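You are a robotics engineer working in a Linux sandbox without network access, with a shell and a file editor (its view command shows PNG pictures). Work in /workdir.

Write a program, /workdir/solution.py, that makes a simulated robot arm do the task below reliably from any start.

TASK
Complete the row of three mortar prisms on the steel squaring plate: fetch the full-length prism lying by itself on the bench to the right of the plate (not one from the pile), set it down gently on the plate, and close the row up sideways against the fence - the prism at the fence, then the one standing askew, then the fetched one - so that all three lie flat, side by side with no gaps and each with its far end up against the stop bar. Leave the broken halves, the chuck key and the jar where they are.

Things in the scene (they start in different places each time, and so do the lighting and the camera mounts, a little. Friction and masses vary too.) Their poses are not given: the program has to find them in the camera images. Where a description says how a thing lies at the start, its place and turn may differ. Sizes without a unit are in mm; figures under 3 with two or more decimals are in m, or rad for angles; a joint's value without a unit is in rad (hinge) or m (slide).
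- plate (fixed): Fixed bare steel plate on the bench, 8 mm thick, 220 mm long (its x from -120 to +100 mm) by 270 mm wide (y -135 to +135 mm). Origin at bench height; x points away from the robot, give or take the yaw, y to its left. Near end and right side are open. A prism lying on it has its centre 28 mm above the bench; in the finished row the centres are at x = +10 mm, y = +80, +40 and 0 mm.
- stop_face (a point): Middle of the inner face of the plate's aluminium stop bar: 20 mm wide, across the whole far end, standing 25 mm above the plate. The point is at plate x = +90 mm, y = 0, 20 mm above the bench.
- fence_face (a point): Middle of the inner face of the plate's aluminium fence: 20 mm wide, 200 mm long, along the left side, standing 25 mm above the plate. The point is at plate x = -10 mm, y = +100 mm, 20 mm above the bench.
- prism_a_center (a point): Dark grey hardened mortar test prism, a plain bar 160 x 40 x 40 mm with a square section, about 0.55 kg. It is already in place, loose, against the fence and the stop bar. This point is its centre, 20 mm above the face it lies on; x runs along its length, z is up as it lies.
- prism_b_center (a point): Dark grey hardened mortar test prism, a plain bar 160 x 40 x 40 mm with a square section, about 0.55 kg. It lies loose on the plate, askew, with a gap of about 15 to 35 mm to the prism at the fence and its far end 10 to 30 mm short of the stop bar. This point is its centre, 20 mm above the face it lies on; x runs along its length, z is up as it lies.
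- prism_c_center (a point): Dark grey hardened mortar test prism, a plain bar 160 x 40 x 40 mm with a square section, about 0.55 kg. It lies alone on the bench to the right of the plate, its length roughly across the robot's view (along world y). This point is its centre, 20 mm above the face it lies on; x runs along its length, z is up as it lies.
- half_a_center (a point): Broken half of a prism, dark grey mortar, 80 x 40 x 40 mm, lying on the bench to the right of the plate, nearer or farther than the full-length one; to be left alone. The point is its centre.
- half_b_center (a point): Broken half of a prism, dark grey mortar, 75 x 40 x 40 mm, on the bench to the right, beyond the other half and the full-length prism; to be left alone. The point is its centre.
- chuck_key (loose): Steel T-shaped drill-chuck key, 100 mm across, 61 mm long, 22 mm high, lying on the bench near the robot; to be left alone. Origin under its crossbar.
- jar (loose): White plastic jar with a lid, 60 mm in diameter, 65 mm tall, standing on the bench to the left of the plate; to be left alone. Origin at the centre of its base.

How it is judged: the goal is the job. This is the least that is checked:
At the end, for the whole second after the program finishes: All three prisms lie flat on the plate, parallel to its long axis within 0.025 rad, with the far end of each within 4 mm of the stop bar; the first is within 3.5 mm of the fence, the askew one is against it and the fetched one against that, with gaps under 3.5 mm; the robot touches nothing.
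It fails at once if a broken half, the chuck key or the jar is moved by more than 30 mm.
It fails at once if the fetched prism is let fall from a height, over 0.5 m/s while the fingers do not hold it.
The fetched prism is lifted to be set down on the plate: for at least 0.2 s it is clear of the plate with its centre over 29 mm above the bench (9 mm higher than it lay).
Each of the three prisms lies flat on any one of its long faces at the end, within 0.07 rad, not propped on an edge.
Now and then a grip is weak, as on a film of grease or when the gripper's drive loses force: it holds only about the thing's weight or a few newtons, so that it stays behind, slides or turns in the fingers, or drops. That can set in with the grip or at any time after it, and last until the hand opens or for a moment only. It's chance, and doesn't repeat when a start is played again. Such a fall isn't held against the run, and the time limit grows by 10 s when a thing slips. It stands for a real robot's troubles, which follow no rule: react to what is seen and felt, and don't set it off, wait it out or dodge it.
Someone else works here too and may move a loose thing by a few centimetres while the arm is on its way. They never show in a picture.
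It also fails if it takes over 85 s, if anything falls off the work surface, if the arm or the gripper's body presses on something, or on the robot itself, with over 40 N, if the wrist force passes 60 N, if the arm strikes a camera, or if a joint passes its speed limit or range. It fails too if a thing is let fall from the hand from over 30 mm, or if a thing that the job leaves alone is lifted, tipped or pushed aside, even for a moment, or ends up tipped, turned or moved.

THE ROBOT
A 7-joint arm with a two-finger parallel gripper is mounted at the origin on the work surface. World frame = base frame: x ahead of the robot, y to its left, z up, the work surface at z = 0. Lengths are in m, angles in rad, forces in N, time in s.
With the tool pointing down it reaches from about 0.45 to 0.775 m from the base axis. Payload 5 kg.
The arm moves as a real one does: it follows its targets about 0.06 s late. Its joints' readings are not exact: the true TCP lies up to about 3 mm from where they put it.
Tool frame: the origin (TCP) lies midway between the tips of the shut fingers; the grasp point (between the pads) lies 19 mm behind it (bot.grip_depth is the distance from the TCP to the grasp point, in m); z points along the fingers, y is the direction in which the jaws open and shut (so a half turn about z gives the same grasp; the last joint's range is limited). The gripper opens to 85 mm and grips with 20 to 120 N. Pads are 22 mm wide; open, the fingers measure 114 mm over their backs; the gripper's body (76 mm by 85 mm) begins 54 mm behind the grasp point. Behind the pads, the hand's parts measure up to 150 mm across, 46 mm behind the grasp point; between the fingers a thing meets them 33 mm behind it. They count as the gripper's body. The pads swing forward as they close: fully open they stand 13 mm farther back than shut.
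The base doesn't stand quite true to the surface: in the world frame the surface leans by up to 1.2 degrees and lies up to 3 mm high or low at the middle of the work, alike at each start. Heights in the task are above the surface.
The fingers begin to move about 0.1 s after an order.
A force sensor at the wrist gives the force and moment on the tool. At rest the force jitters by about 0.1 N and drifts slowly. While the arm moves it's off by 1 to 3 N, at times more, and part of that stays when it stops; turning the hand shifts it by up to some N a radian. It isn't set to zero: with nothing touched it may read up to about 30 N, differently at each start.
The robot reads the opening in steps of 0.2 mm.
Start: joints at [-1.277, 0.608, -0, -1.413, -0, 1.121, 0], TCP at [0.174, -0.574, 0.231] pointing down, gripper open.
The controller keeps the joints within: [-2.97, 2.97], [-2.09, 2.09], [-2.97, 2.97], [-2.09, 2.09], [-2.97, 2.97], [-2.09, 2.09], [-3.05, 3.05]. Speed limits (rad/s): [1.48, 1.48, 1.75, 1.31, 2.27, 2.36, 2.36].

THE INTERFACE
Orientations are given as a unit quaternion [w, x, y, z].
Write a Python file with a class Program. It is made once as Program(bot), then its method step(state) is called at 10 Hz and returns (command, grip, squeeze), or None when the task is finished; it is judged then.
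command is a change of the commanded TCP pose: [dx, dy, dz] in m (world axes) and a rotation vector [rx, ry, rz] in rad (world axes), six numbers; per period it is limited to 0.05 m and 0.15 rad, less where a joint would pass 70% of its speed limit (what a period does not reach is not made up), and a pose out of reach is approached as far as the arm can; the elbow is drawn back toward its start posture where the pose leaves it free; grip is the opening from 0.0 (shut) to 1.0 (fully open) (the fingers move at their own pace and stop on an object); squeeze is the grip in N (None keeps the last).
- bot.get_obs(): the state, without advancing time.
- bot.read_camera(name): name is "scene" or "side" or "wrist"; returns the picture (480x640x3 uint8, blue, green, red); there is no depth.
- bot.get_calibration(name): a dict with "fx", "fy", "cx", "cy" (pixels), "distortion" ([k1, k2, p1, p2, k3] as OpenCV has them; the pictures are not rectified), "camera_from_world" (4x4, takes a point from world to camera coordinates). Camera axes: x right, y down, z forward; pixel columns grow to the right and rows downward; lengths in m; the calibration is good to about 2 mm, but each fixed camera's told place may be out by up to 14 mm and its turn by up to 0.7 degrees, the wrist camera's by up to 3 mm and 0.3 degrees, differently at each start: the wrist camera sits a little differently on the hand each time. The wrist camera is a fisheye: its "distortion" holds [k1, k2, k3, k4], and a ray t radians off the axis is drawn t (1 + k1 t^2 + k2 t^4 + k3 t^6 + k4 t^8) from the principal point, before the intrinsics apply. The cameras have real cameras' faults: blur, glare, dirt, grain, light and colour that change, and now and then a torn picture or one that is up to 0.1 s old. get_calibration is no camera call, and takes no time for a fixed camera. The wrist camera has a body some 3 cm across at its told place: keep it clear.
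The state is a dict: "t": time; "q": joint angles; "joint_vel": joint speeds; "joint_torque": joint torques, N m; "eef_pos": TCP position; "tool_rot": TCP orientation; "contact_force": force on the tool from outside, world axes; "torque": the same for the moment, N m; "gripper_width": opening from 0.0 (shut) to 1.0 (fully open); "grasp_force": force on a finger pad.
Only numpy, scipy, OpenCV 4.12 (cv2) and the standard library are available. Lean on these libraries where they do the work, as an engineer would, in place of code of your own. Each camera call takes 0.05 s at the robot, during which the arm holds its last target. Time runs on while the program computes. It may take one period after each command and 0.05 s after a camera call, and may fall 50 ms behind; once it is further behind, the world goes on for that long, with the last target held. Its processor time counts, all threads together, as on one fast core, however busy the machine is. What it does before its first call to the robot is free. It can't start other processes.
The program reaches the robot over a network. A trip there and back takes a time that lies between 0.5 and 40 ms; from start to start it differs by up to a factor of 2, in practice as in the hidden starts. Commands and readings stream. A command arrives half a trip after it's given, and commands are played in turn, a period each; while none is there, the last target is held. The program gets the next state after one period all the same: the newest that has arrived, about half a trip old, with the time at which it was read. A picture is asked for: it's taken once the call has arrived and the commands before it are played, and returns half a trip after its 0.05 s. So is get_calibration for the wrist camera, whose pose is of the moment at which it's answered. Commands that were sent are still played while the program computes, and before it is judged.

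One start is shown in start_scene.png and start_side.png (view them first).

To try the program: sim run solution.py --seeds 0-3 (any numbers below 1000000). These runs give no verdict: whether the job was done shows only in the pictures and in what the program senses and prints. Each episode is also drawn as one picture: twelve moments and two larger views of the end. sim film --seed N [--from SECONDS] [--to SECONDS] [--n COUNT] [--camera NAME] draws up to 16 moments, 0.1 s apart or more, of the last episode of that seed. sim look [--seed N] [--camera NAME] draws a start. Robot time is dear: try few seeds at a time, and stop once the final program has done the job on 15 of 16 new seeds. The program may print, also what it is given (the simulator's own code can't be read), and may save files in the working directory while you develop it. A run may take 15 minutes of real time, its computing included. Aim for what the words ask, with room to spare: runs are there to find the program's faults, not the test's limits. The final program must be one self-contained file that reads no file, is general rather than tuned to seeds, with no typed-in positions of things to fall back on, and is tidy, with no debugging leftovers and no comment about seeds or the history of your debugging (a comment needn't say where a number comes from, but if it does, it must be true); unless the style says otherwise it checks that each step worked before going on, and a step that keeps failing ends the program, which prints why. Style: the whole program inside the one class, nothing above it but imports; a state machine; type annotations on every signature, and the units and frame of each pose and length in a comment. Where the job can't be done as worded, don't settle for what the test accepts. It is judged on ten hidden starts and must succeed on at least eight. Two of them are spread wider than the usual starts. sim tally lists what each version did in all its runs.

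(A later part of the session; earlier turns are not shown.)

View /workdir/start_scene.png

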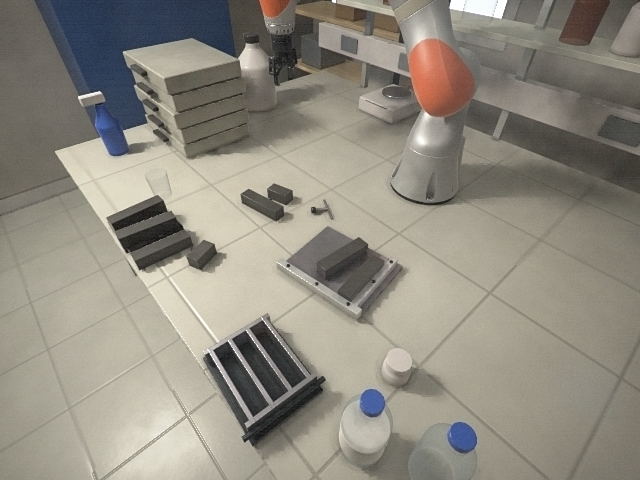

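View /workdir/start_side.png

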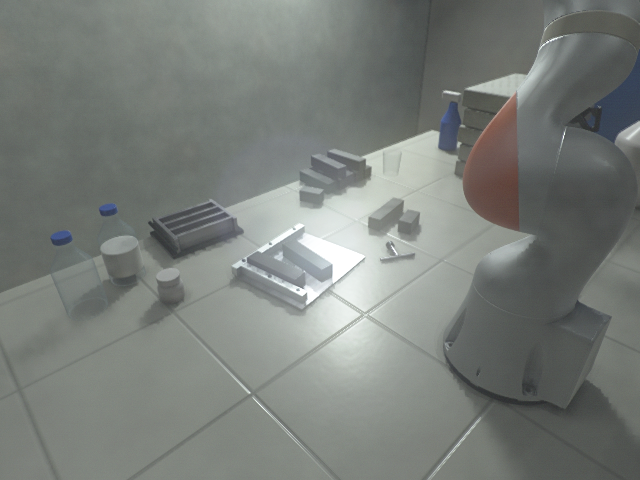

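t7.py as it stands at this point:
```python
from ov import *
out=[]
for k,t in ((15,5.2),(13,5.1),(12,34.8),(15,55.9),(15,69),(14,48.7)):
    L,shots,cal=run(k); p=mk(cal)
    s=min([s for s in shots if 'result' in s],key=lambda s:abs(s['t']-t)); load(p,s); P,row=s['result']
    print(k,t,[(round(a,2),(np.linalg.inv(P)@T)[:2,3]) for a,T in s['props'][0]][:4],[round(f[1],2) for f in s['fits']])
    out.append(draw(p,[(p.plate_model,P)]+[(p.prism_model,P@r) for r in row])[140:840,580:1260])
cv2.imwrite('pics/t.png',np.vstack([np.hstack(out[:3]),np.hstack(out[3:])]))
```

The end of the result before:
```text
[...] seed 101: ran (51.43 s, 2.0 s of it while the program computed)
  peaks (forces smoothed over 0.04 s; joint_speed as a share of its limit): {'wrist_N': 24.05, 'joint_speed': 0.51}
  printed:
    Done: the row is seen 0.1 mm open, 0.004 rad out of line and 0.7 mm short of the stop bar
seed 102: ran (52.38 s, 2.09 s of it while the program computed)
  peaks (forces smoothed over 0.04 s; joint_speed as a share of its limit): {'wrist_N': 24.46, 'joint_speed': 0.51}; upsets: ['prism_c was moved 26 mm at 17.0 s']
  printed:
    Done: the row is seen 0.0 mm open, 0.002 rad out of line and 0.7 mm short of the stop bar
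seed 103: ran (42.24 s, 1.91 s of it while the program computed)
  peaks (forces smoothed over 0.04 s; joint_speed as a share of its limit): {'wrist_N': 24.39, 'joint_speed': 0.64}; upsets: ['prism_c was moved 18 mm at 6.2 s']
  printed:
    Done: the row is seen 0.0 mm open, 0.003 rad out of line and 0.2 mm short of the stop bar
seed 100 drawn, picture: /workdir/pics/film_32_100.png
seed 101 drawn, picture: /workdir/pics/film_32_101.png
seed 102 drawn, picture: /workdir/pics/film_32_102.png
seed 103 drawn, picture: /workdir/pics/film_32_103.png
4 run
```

```bash
cd /workdir; sim run solution.py --seeds 104-109 | grep -v "printed:\|drawn"
```

```text
seed 104: ran (55.52 s, 2.07 s of it while the program computed)
  peaks (forces smoothed over 0.04 s; joint_speed as a share of its limit): {'wrist_N': 21.58, 'joint_speed': 0.54}
    Done: the row is seen 0.3 mm open, 0.005 rad out of line and 0.8 mm short of the stop bar
seed 105: ran (42.39 s, 1.93 s of it while the program computed)
  peaks (forces smoothed over 0.04 s; joint_speed as a share of its limit): {'wrist_N': 24.02, 'joint_speed': 0.52}; upsets: ['prism_c was moved 29 mm at 6.9 s']
    Done: the row is seen 0.0 mm open, 0.010 rad out of line and 0.3 mm short of the stop bar
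seed 106: ran (51.91 s, 2.02 s of it while the program computed)
  peaks (forces smoothed over 0.04 s; joint_speed as a share of its limit): {'wrist_N': 25.55, 'joint_speed': 0.61}
    Done: the row is seen 0.1 mm open, 0.010 rad out of line and 0.5 mm short of the stop bar
seed 107: ran (41.42 s, 1.8 s of it while the program computed)
  peaks (forces smoothed over 0.04 s; joint_speed as a share of its limit): {'wrist_N': 23.05, 'joint_speed': 0.52}
    Done: the row is seen 0.0 mm open, 0.003 rad out of line and 0.4 mm short of the stop bar
seed 108: ran (54.11 s, 2.12 s of it while the program computed)
  peaks (forces smoothed over 0.04 s; joint_speed as a share of its limit): {'wrist_N': 25.19, 'joint_speed': 0.56}; upsets: ['prism_c was moved 27 mm at 7.0 s']
    Done: the row is seen 0.0 mm open, 0.005 rad out of line and 1.1 mm short of the stop bar
seed 109: ran (58.02 s, 2.23 s of it while the program computed)
  peaks (forces smoothed over 0.04 s; joint_speed as a share of its limit): {'wrist_N': 27.73, 'joint_speed': 0.55}
    Done: the row is seen 0.0 mm open, 0.004 rad out of line and 0.5 mm short of the stop bar
6 run
```

```bash
cd /workdir; sim run solution.py --seeds 110-115 | grep -v "printed:\|drawn"
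python3 - <<'E'
import cv2,glob,numpy as np
for name,(x0,y0,x1,y1) in {'t0':(150,725,470,1005),'t1':(600,760,1200,1060)}.items():
    out=[]
    for k in range(100,116):
        o=cv2.imread(glob.glob(f'pics/film_*_{k}.png')[0])[y0:y1,x0:x1]
        if name=='t0': o=cv2.resize(o,None,fx=1.5,fy=1.5,interpolation=cv2.INTER_CUBIC)
        else: o=cv2.resize(o,None,fx=.8,fy=.8)
        o=np.clip(o*(170/np.percentile(o,80)),0,255).astype(np.uint8); cv2.putText(o,str(k),(5,20),0,.7,(0,0,255),2); out.append(o)
    cv2.imwrite(f'pics/{name}.png',np.vstack([np.hstack(out[i:i+4]) for i in range(0,16,4)]))
E
```

View /workdir/pics/t0.png

View /workdir/pics/t1.png

```text
seed 110: ran (43.33 s, 1.71 s of it while the program computed)
  peaks (forces smoothed over 0.04 s; joint_speed as a share of its limit): {'wrist_N': 23.34, 'joint_speed': 0.53}
    Done: the row is seen 0.3 mm open, 0.004 rad out of line and 0.7 mm short of the stop bar
seed 111: ran (42.55 s, 1.88 s of it while the program computed)
  peaks (forces smoothed over 0.04 s; joint_speed as a share of its limit): {'wrist_N': 22.91, 'joint_speed': 0.54}
    Done: the row is seen 0.0 mm open, 0.003 rad out of line and 0.5 mm short of the stop bar
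seed 112: ran (54.91 s, 2.15 s of it while the program computed)
  peaks (forces smoothed over 0.04 s; joint_speed as a share of its limit): {'wrist_N': 19.44, 'joint_speed': 0.53}
    Done: the row is seen 0.0 mm open, 0.004 rad out of line and 0.8 mm short of the stop bar
seed 113: ran (40.2 s, 1.79 s of it while the program computed)
  peaks (forces smoothed over 0.04 s; joint_speed as a share of its limit): {'wrist_N': 21.91, 'joint_speed': 0.55}
    Done: the row is seen 0.0 mm open, 0.003 rad out of line and 0.6 mm short of the stop bar
seed 114: ran (50.73 s, 2.07 s of it while the program computed)
  peaks (forces smoothed over 0.04 s; joint_speed as a share of its limit): {'wrist_N': 24.5, 'joint_speed': 0.55}
    Done: the row is seen 0.0 mm open, 0.001 rad out of line and 0.4 mm short of the stop bar
seed 115: ran (41.8 s, 1.77 s of it while the program computed)
  peaks (forces smoothed over 0.04 s; joint_speed as a share of its limit): {'wrist_N': 24.56, 'joint_speed': 0.56}
    Done: the row is seen 0.1 mm open, 0.006 rad out of line and 0.3 mm short of the stop bar
6 run
```

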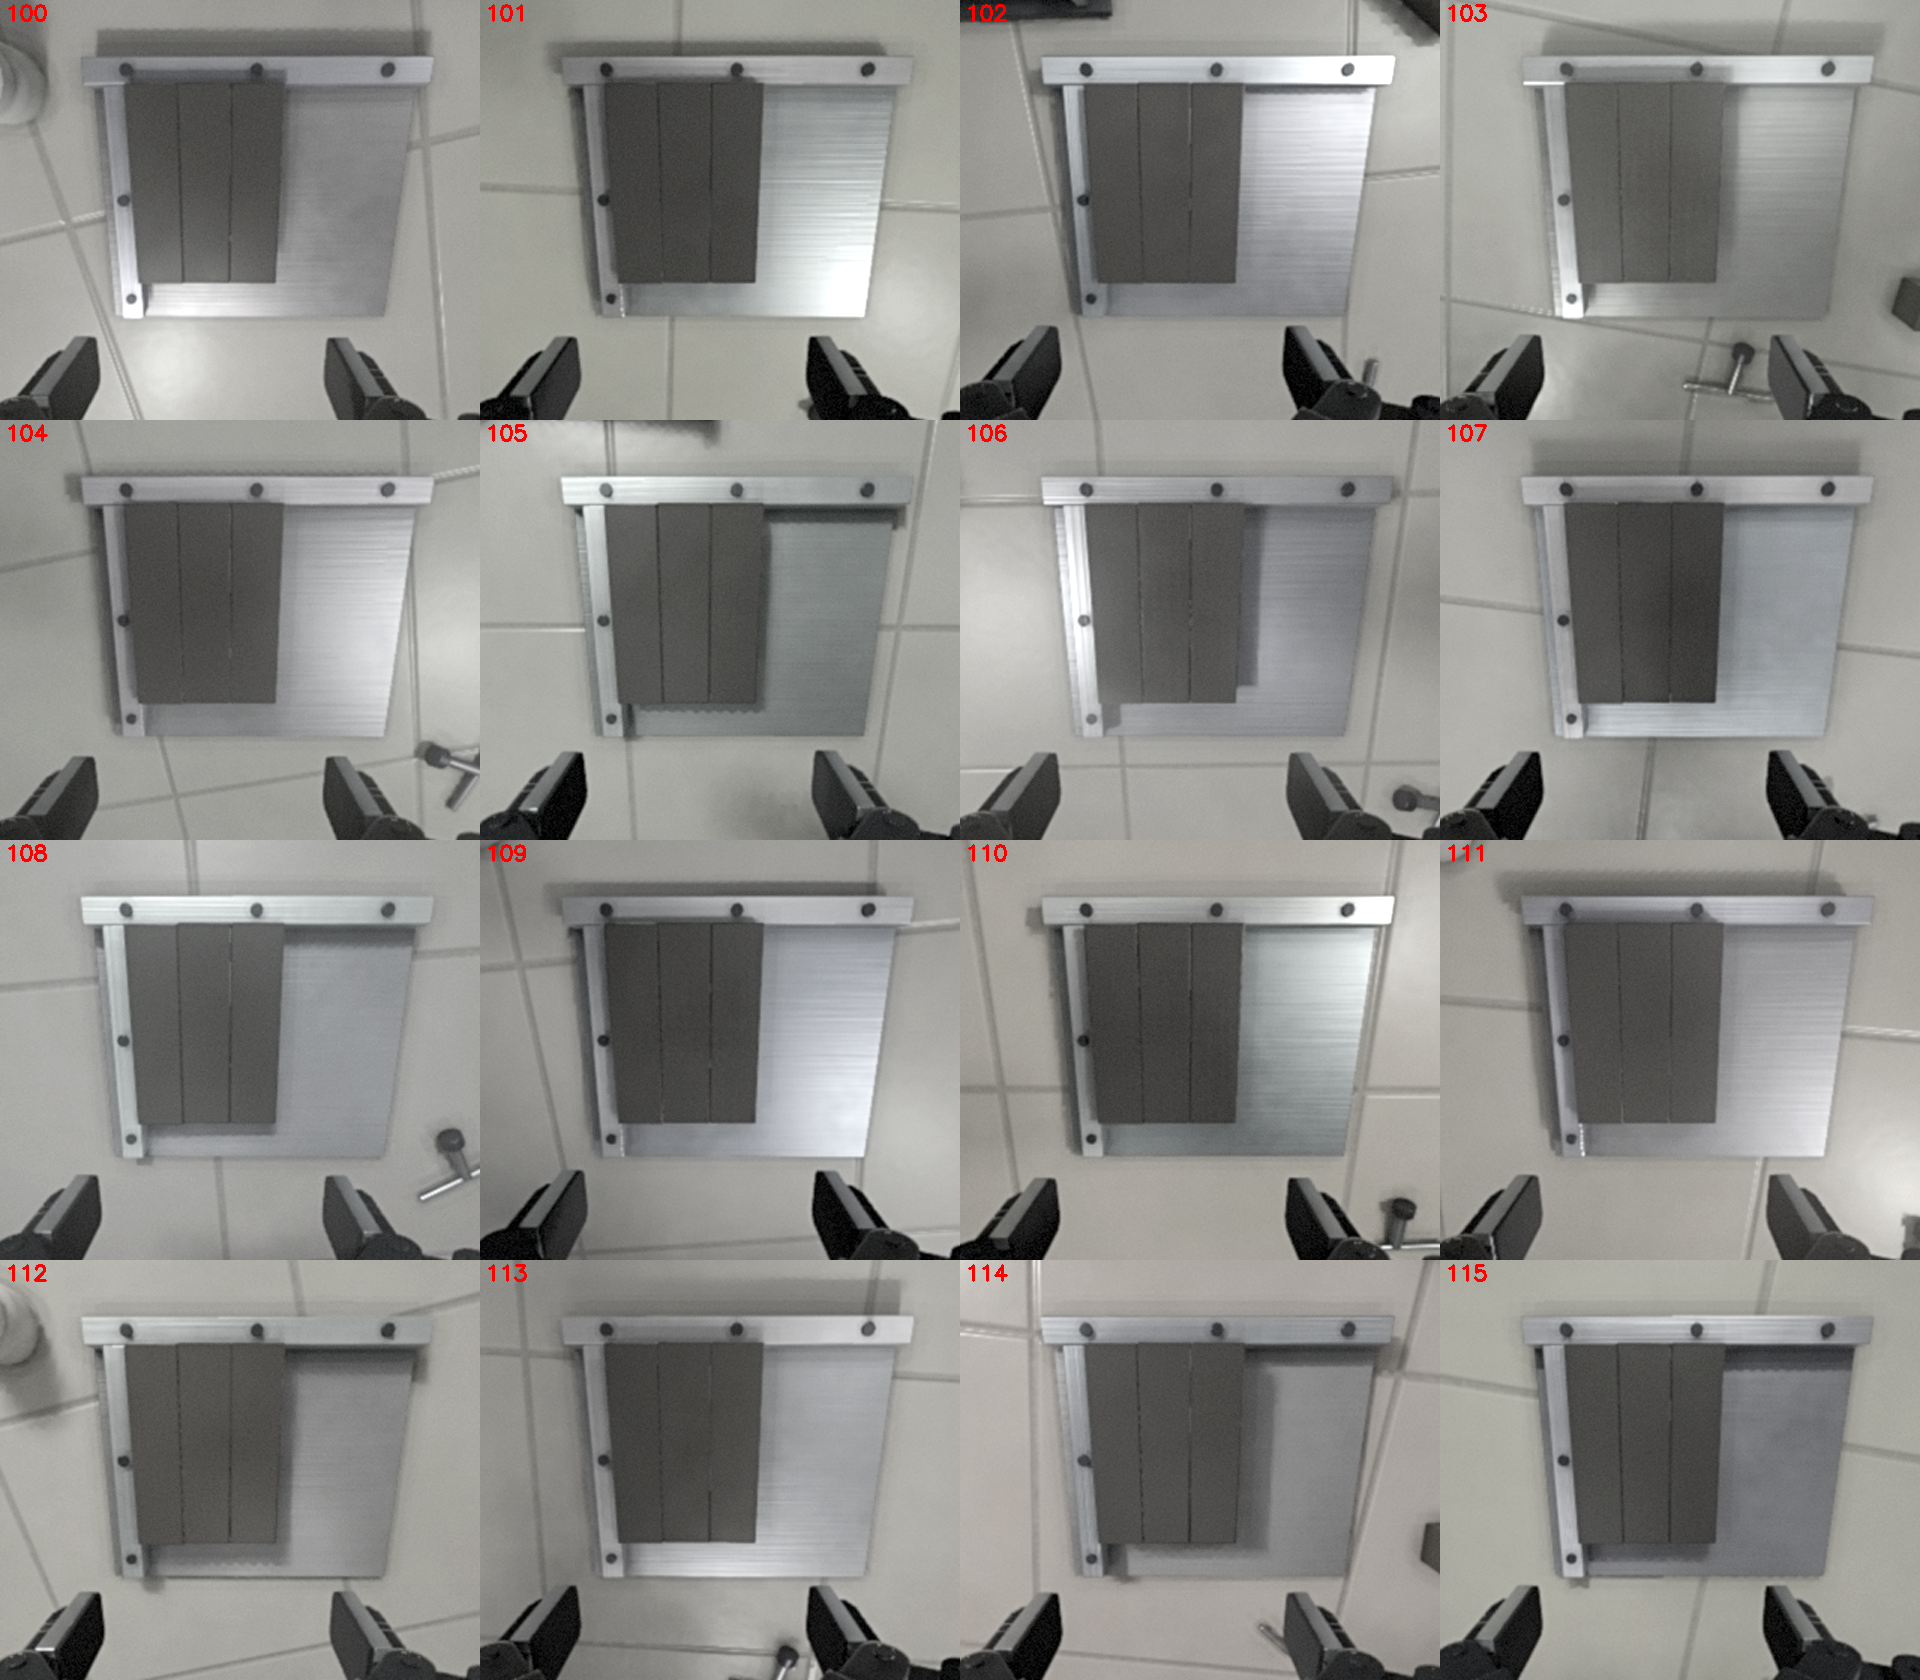

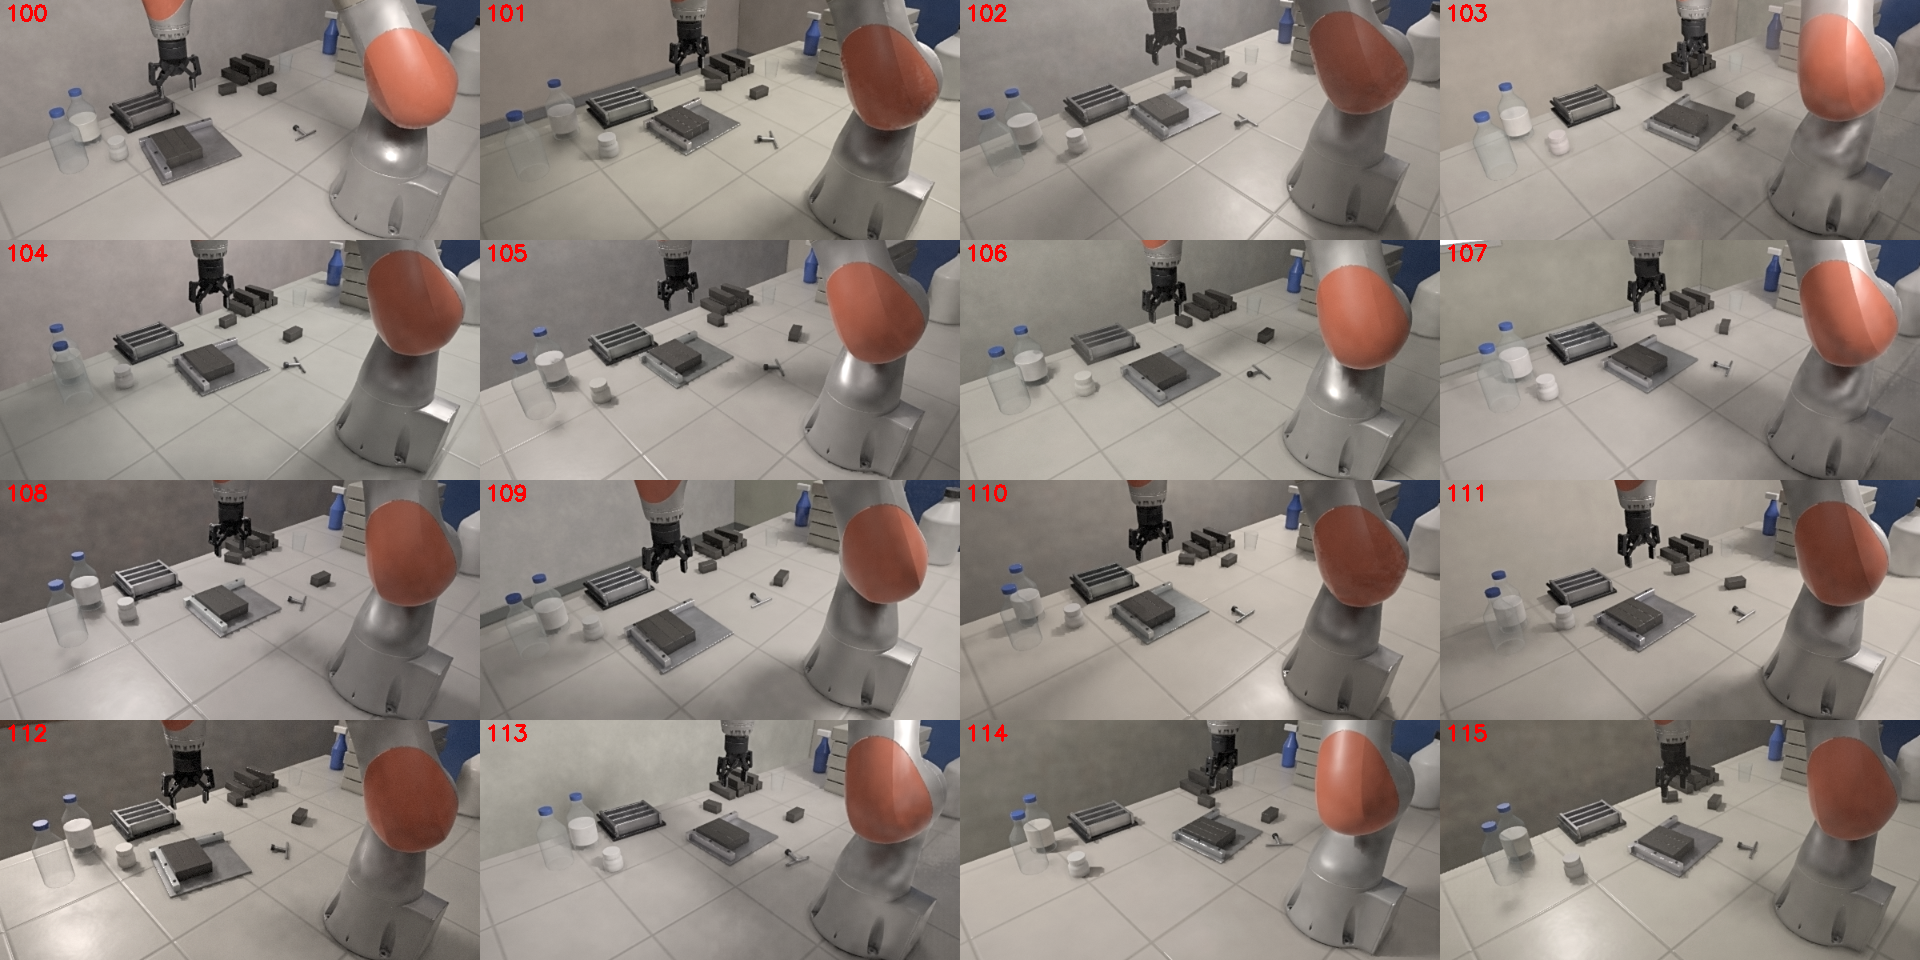

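```bash
cd /workdir; python3 - <<'E'
import cv2,glob,numpy as np,ast
out=[]
for k in range(100,116):
    f=cv2.imread(glob.glob(f'pics/film_*_{k}.png')[0],0).astype(float)
    a,b=f[0:225,0:300],f[450:675,900:1200]; a*=160/np.median(a[100:]); b*=160/np.median(b[100:])
    o=cv2.resize(np.dstack([b,b,a]).clip(0,255).astype(np.uint8)[60:205,30:230],None,fx=2.4,fy=2.4,interpolation=cv2.INTER_CUBIC); cv2.putText(o,str(k),(5,20),0,.7,(0,255,255),2); out.append(o)
cv2.imwrite('pics/t.png',np.vstack([np.hstack(out[i:i+4]) for i in range(0,16,4)]))
t=ast.parse(open('solution.py').read()); print([type(n).__name__ for n in t.body])
print('unannotated',[n.name for n in ast.walk(t) if isinstance(n,ast.FunctionDef) and (n.returns is None or any(a.annotation is None and a.arg!='self' for a in n.args.args))])
src=open('solution.py').read(); print('unused',[n.name for n in ast.walk(t) if isinstance(n,ast.FunctionDef) and src.count(n.name)<2 and not n.name.startswith(('_state','__'))],[x.targets[0].id for x in t.body[-1].body if isinstance(x,ast.Assign) and src.count(x.targets[0].id)<2])
E
grep -nic "seed\|debug\|open(" solution.py; sim tally
```

View /workdir/pics/t.png

```text
['ImportFrom', 'Import', 'Import', 'ImportFrom', 'ClassDef']
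unannotated []
unused [] []
0
version 1, probe0.py: 1 runs, on seeds 0; peak wrist force 0 N, highest fall 0 mm, largest shift of a thing to be left alone 0 mm
version 2, probe1.py: 1 runs, on seeds 0; peak wrist force 3 N, highest fall 0 mm, largest shift of a thing to be left alone 0 mm
version 3, probe1.py: 8 runs, on seeds 1-8; peak wrist force 3 N, highest fall 0 mm, largest shift of a thing to be left alone 0 mm
version 4, dbg.py: 1 runs, on seeds 1; peak wrist force 23 N, highest fall 0 mm, largest shift of a thing to be left alone 0 mm
version 5, dbg.py: 4 runs, on seeds 0,3-4,7; peak wrist force 27 N, highest fall 0 mm, largest shift of a thing to be left alone 0 mm
version 6, dbg.py: 4 runs, on seeds 2,5-6,8; peak wrist force 25 N, highest fall 0 mm, largest shift of a thing to be left alone 0 mm
version 7, dbg.py: 6 runs, on seeds 10-15; peak wrist force 68 N, highest fall 4 mm, largest shift of a thing to be left alone 2 mm
version 8, dbg.py: 2 runs, on seeds 10,15; peak wrist force 23 N, highest fall 0 mm, largest shift of a thing to be left alone 0 mm
version 9, emu.py: 1 runs, on seeds 14; peak wrist force 25 N, highest fall 0 mm, largest shift of a thing to be left alone 0 mm
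version 10, solution.py as it stands: 16 runs, on seeds 100-115; peak wrist force 28 N, highest fall 0 mm, largest shift of a thing to be left alone 0 mm
```

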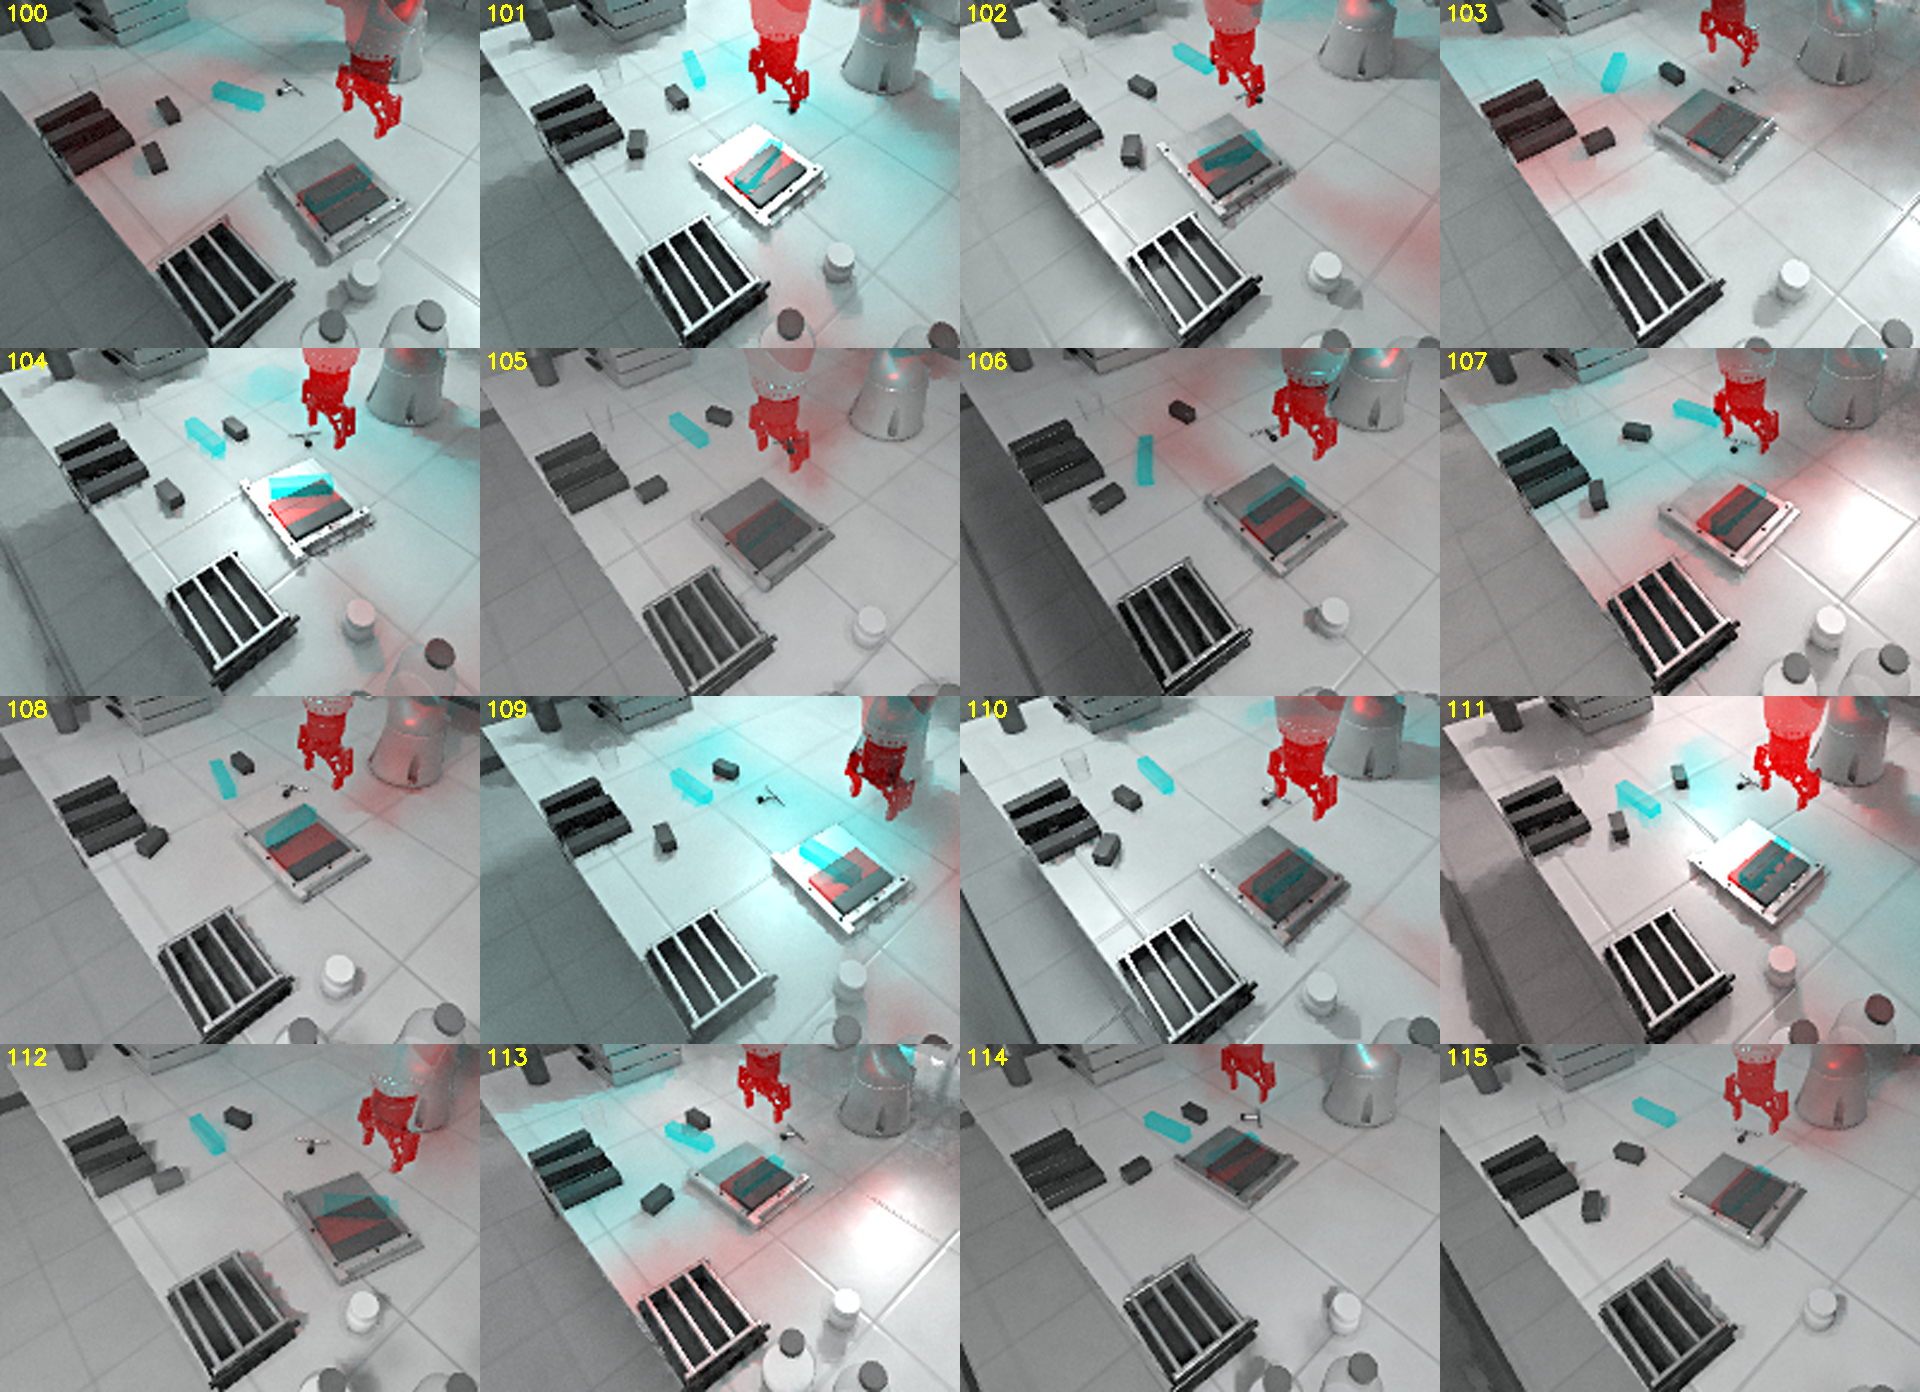

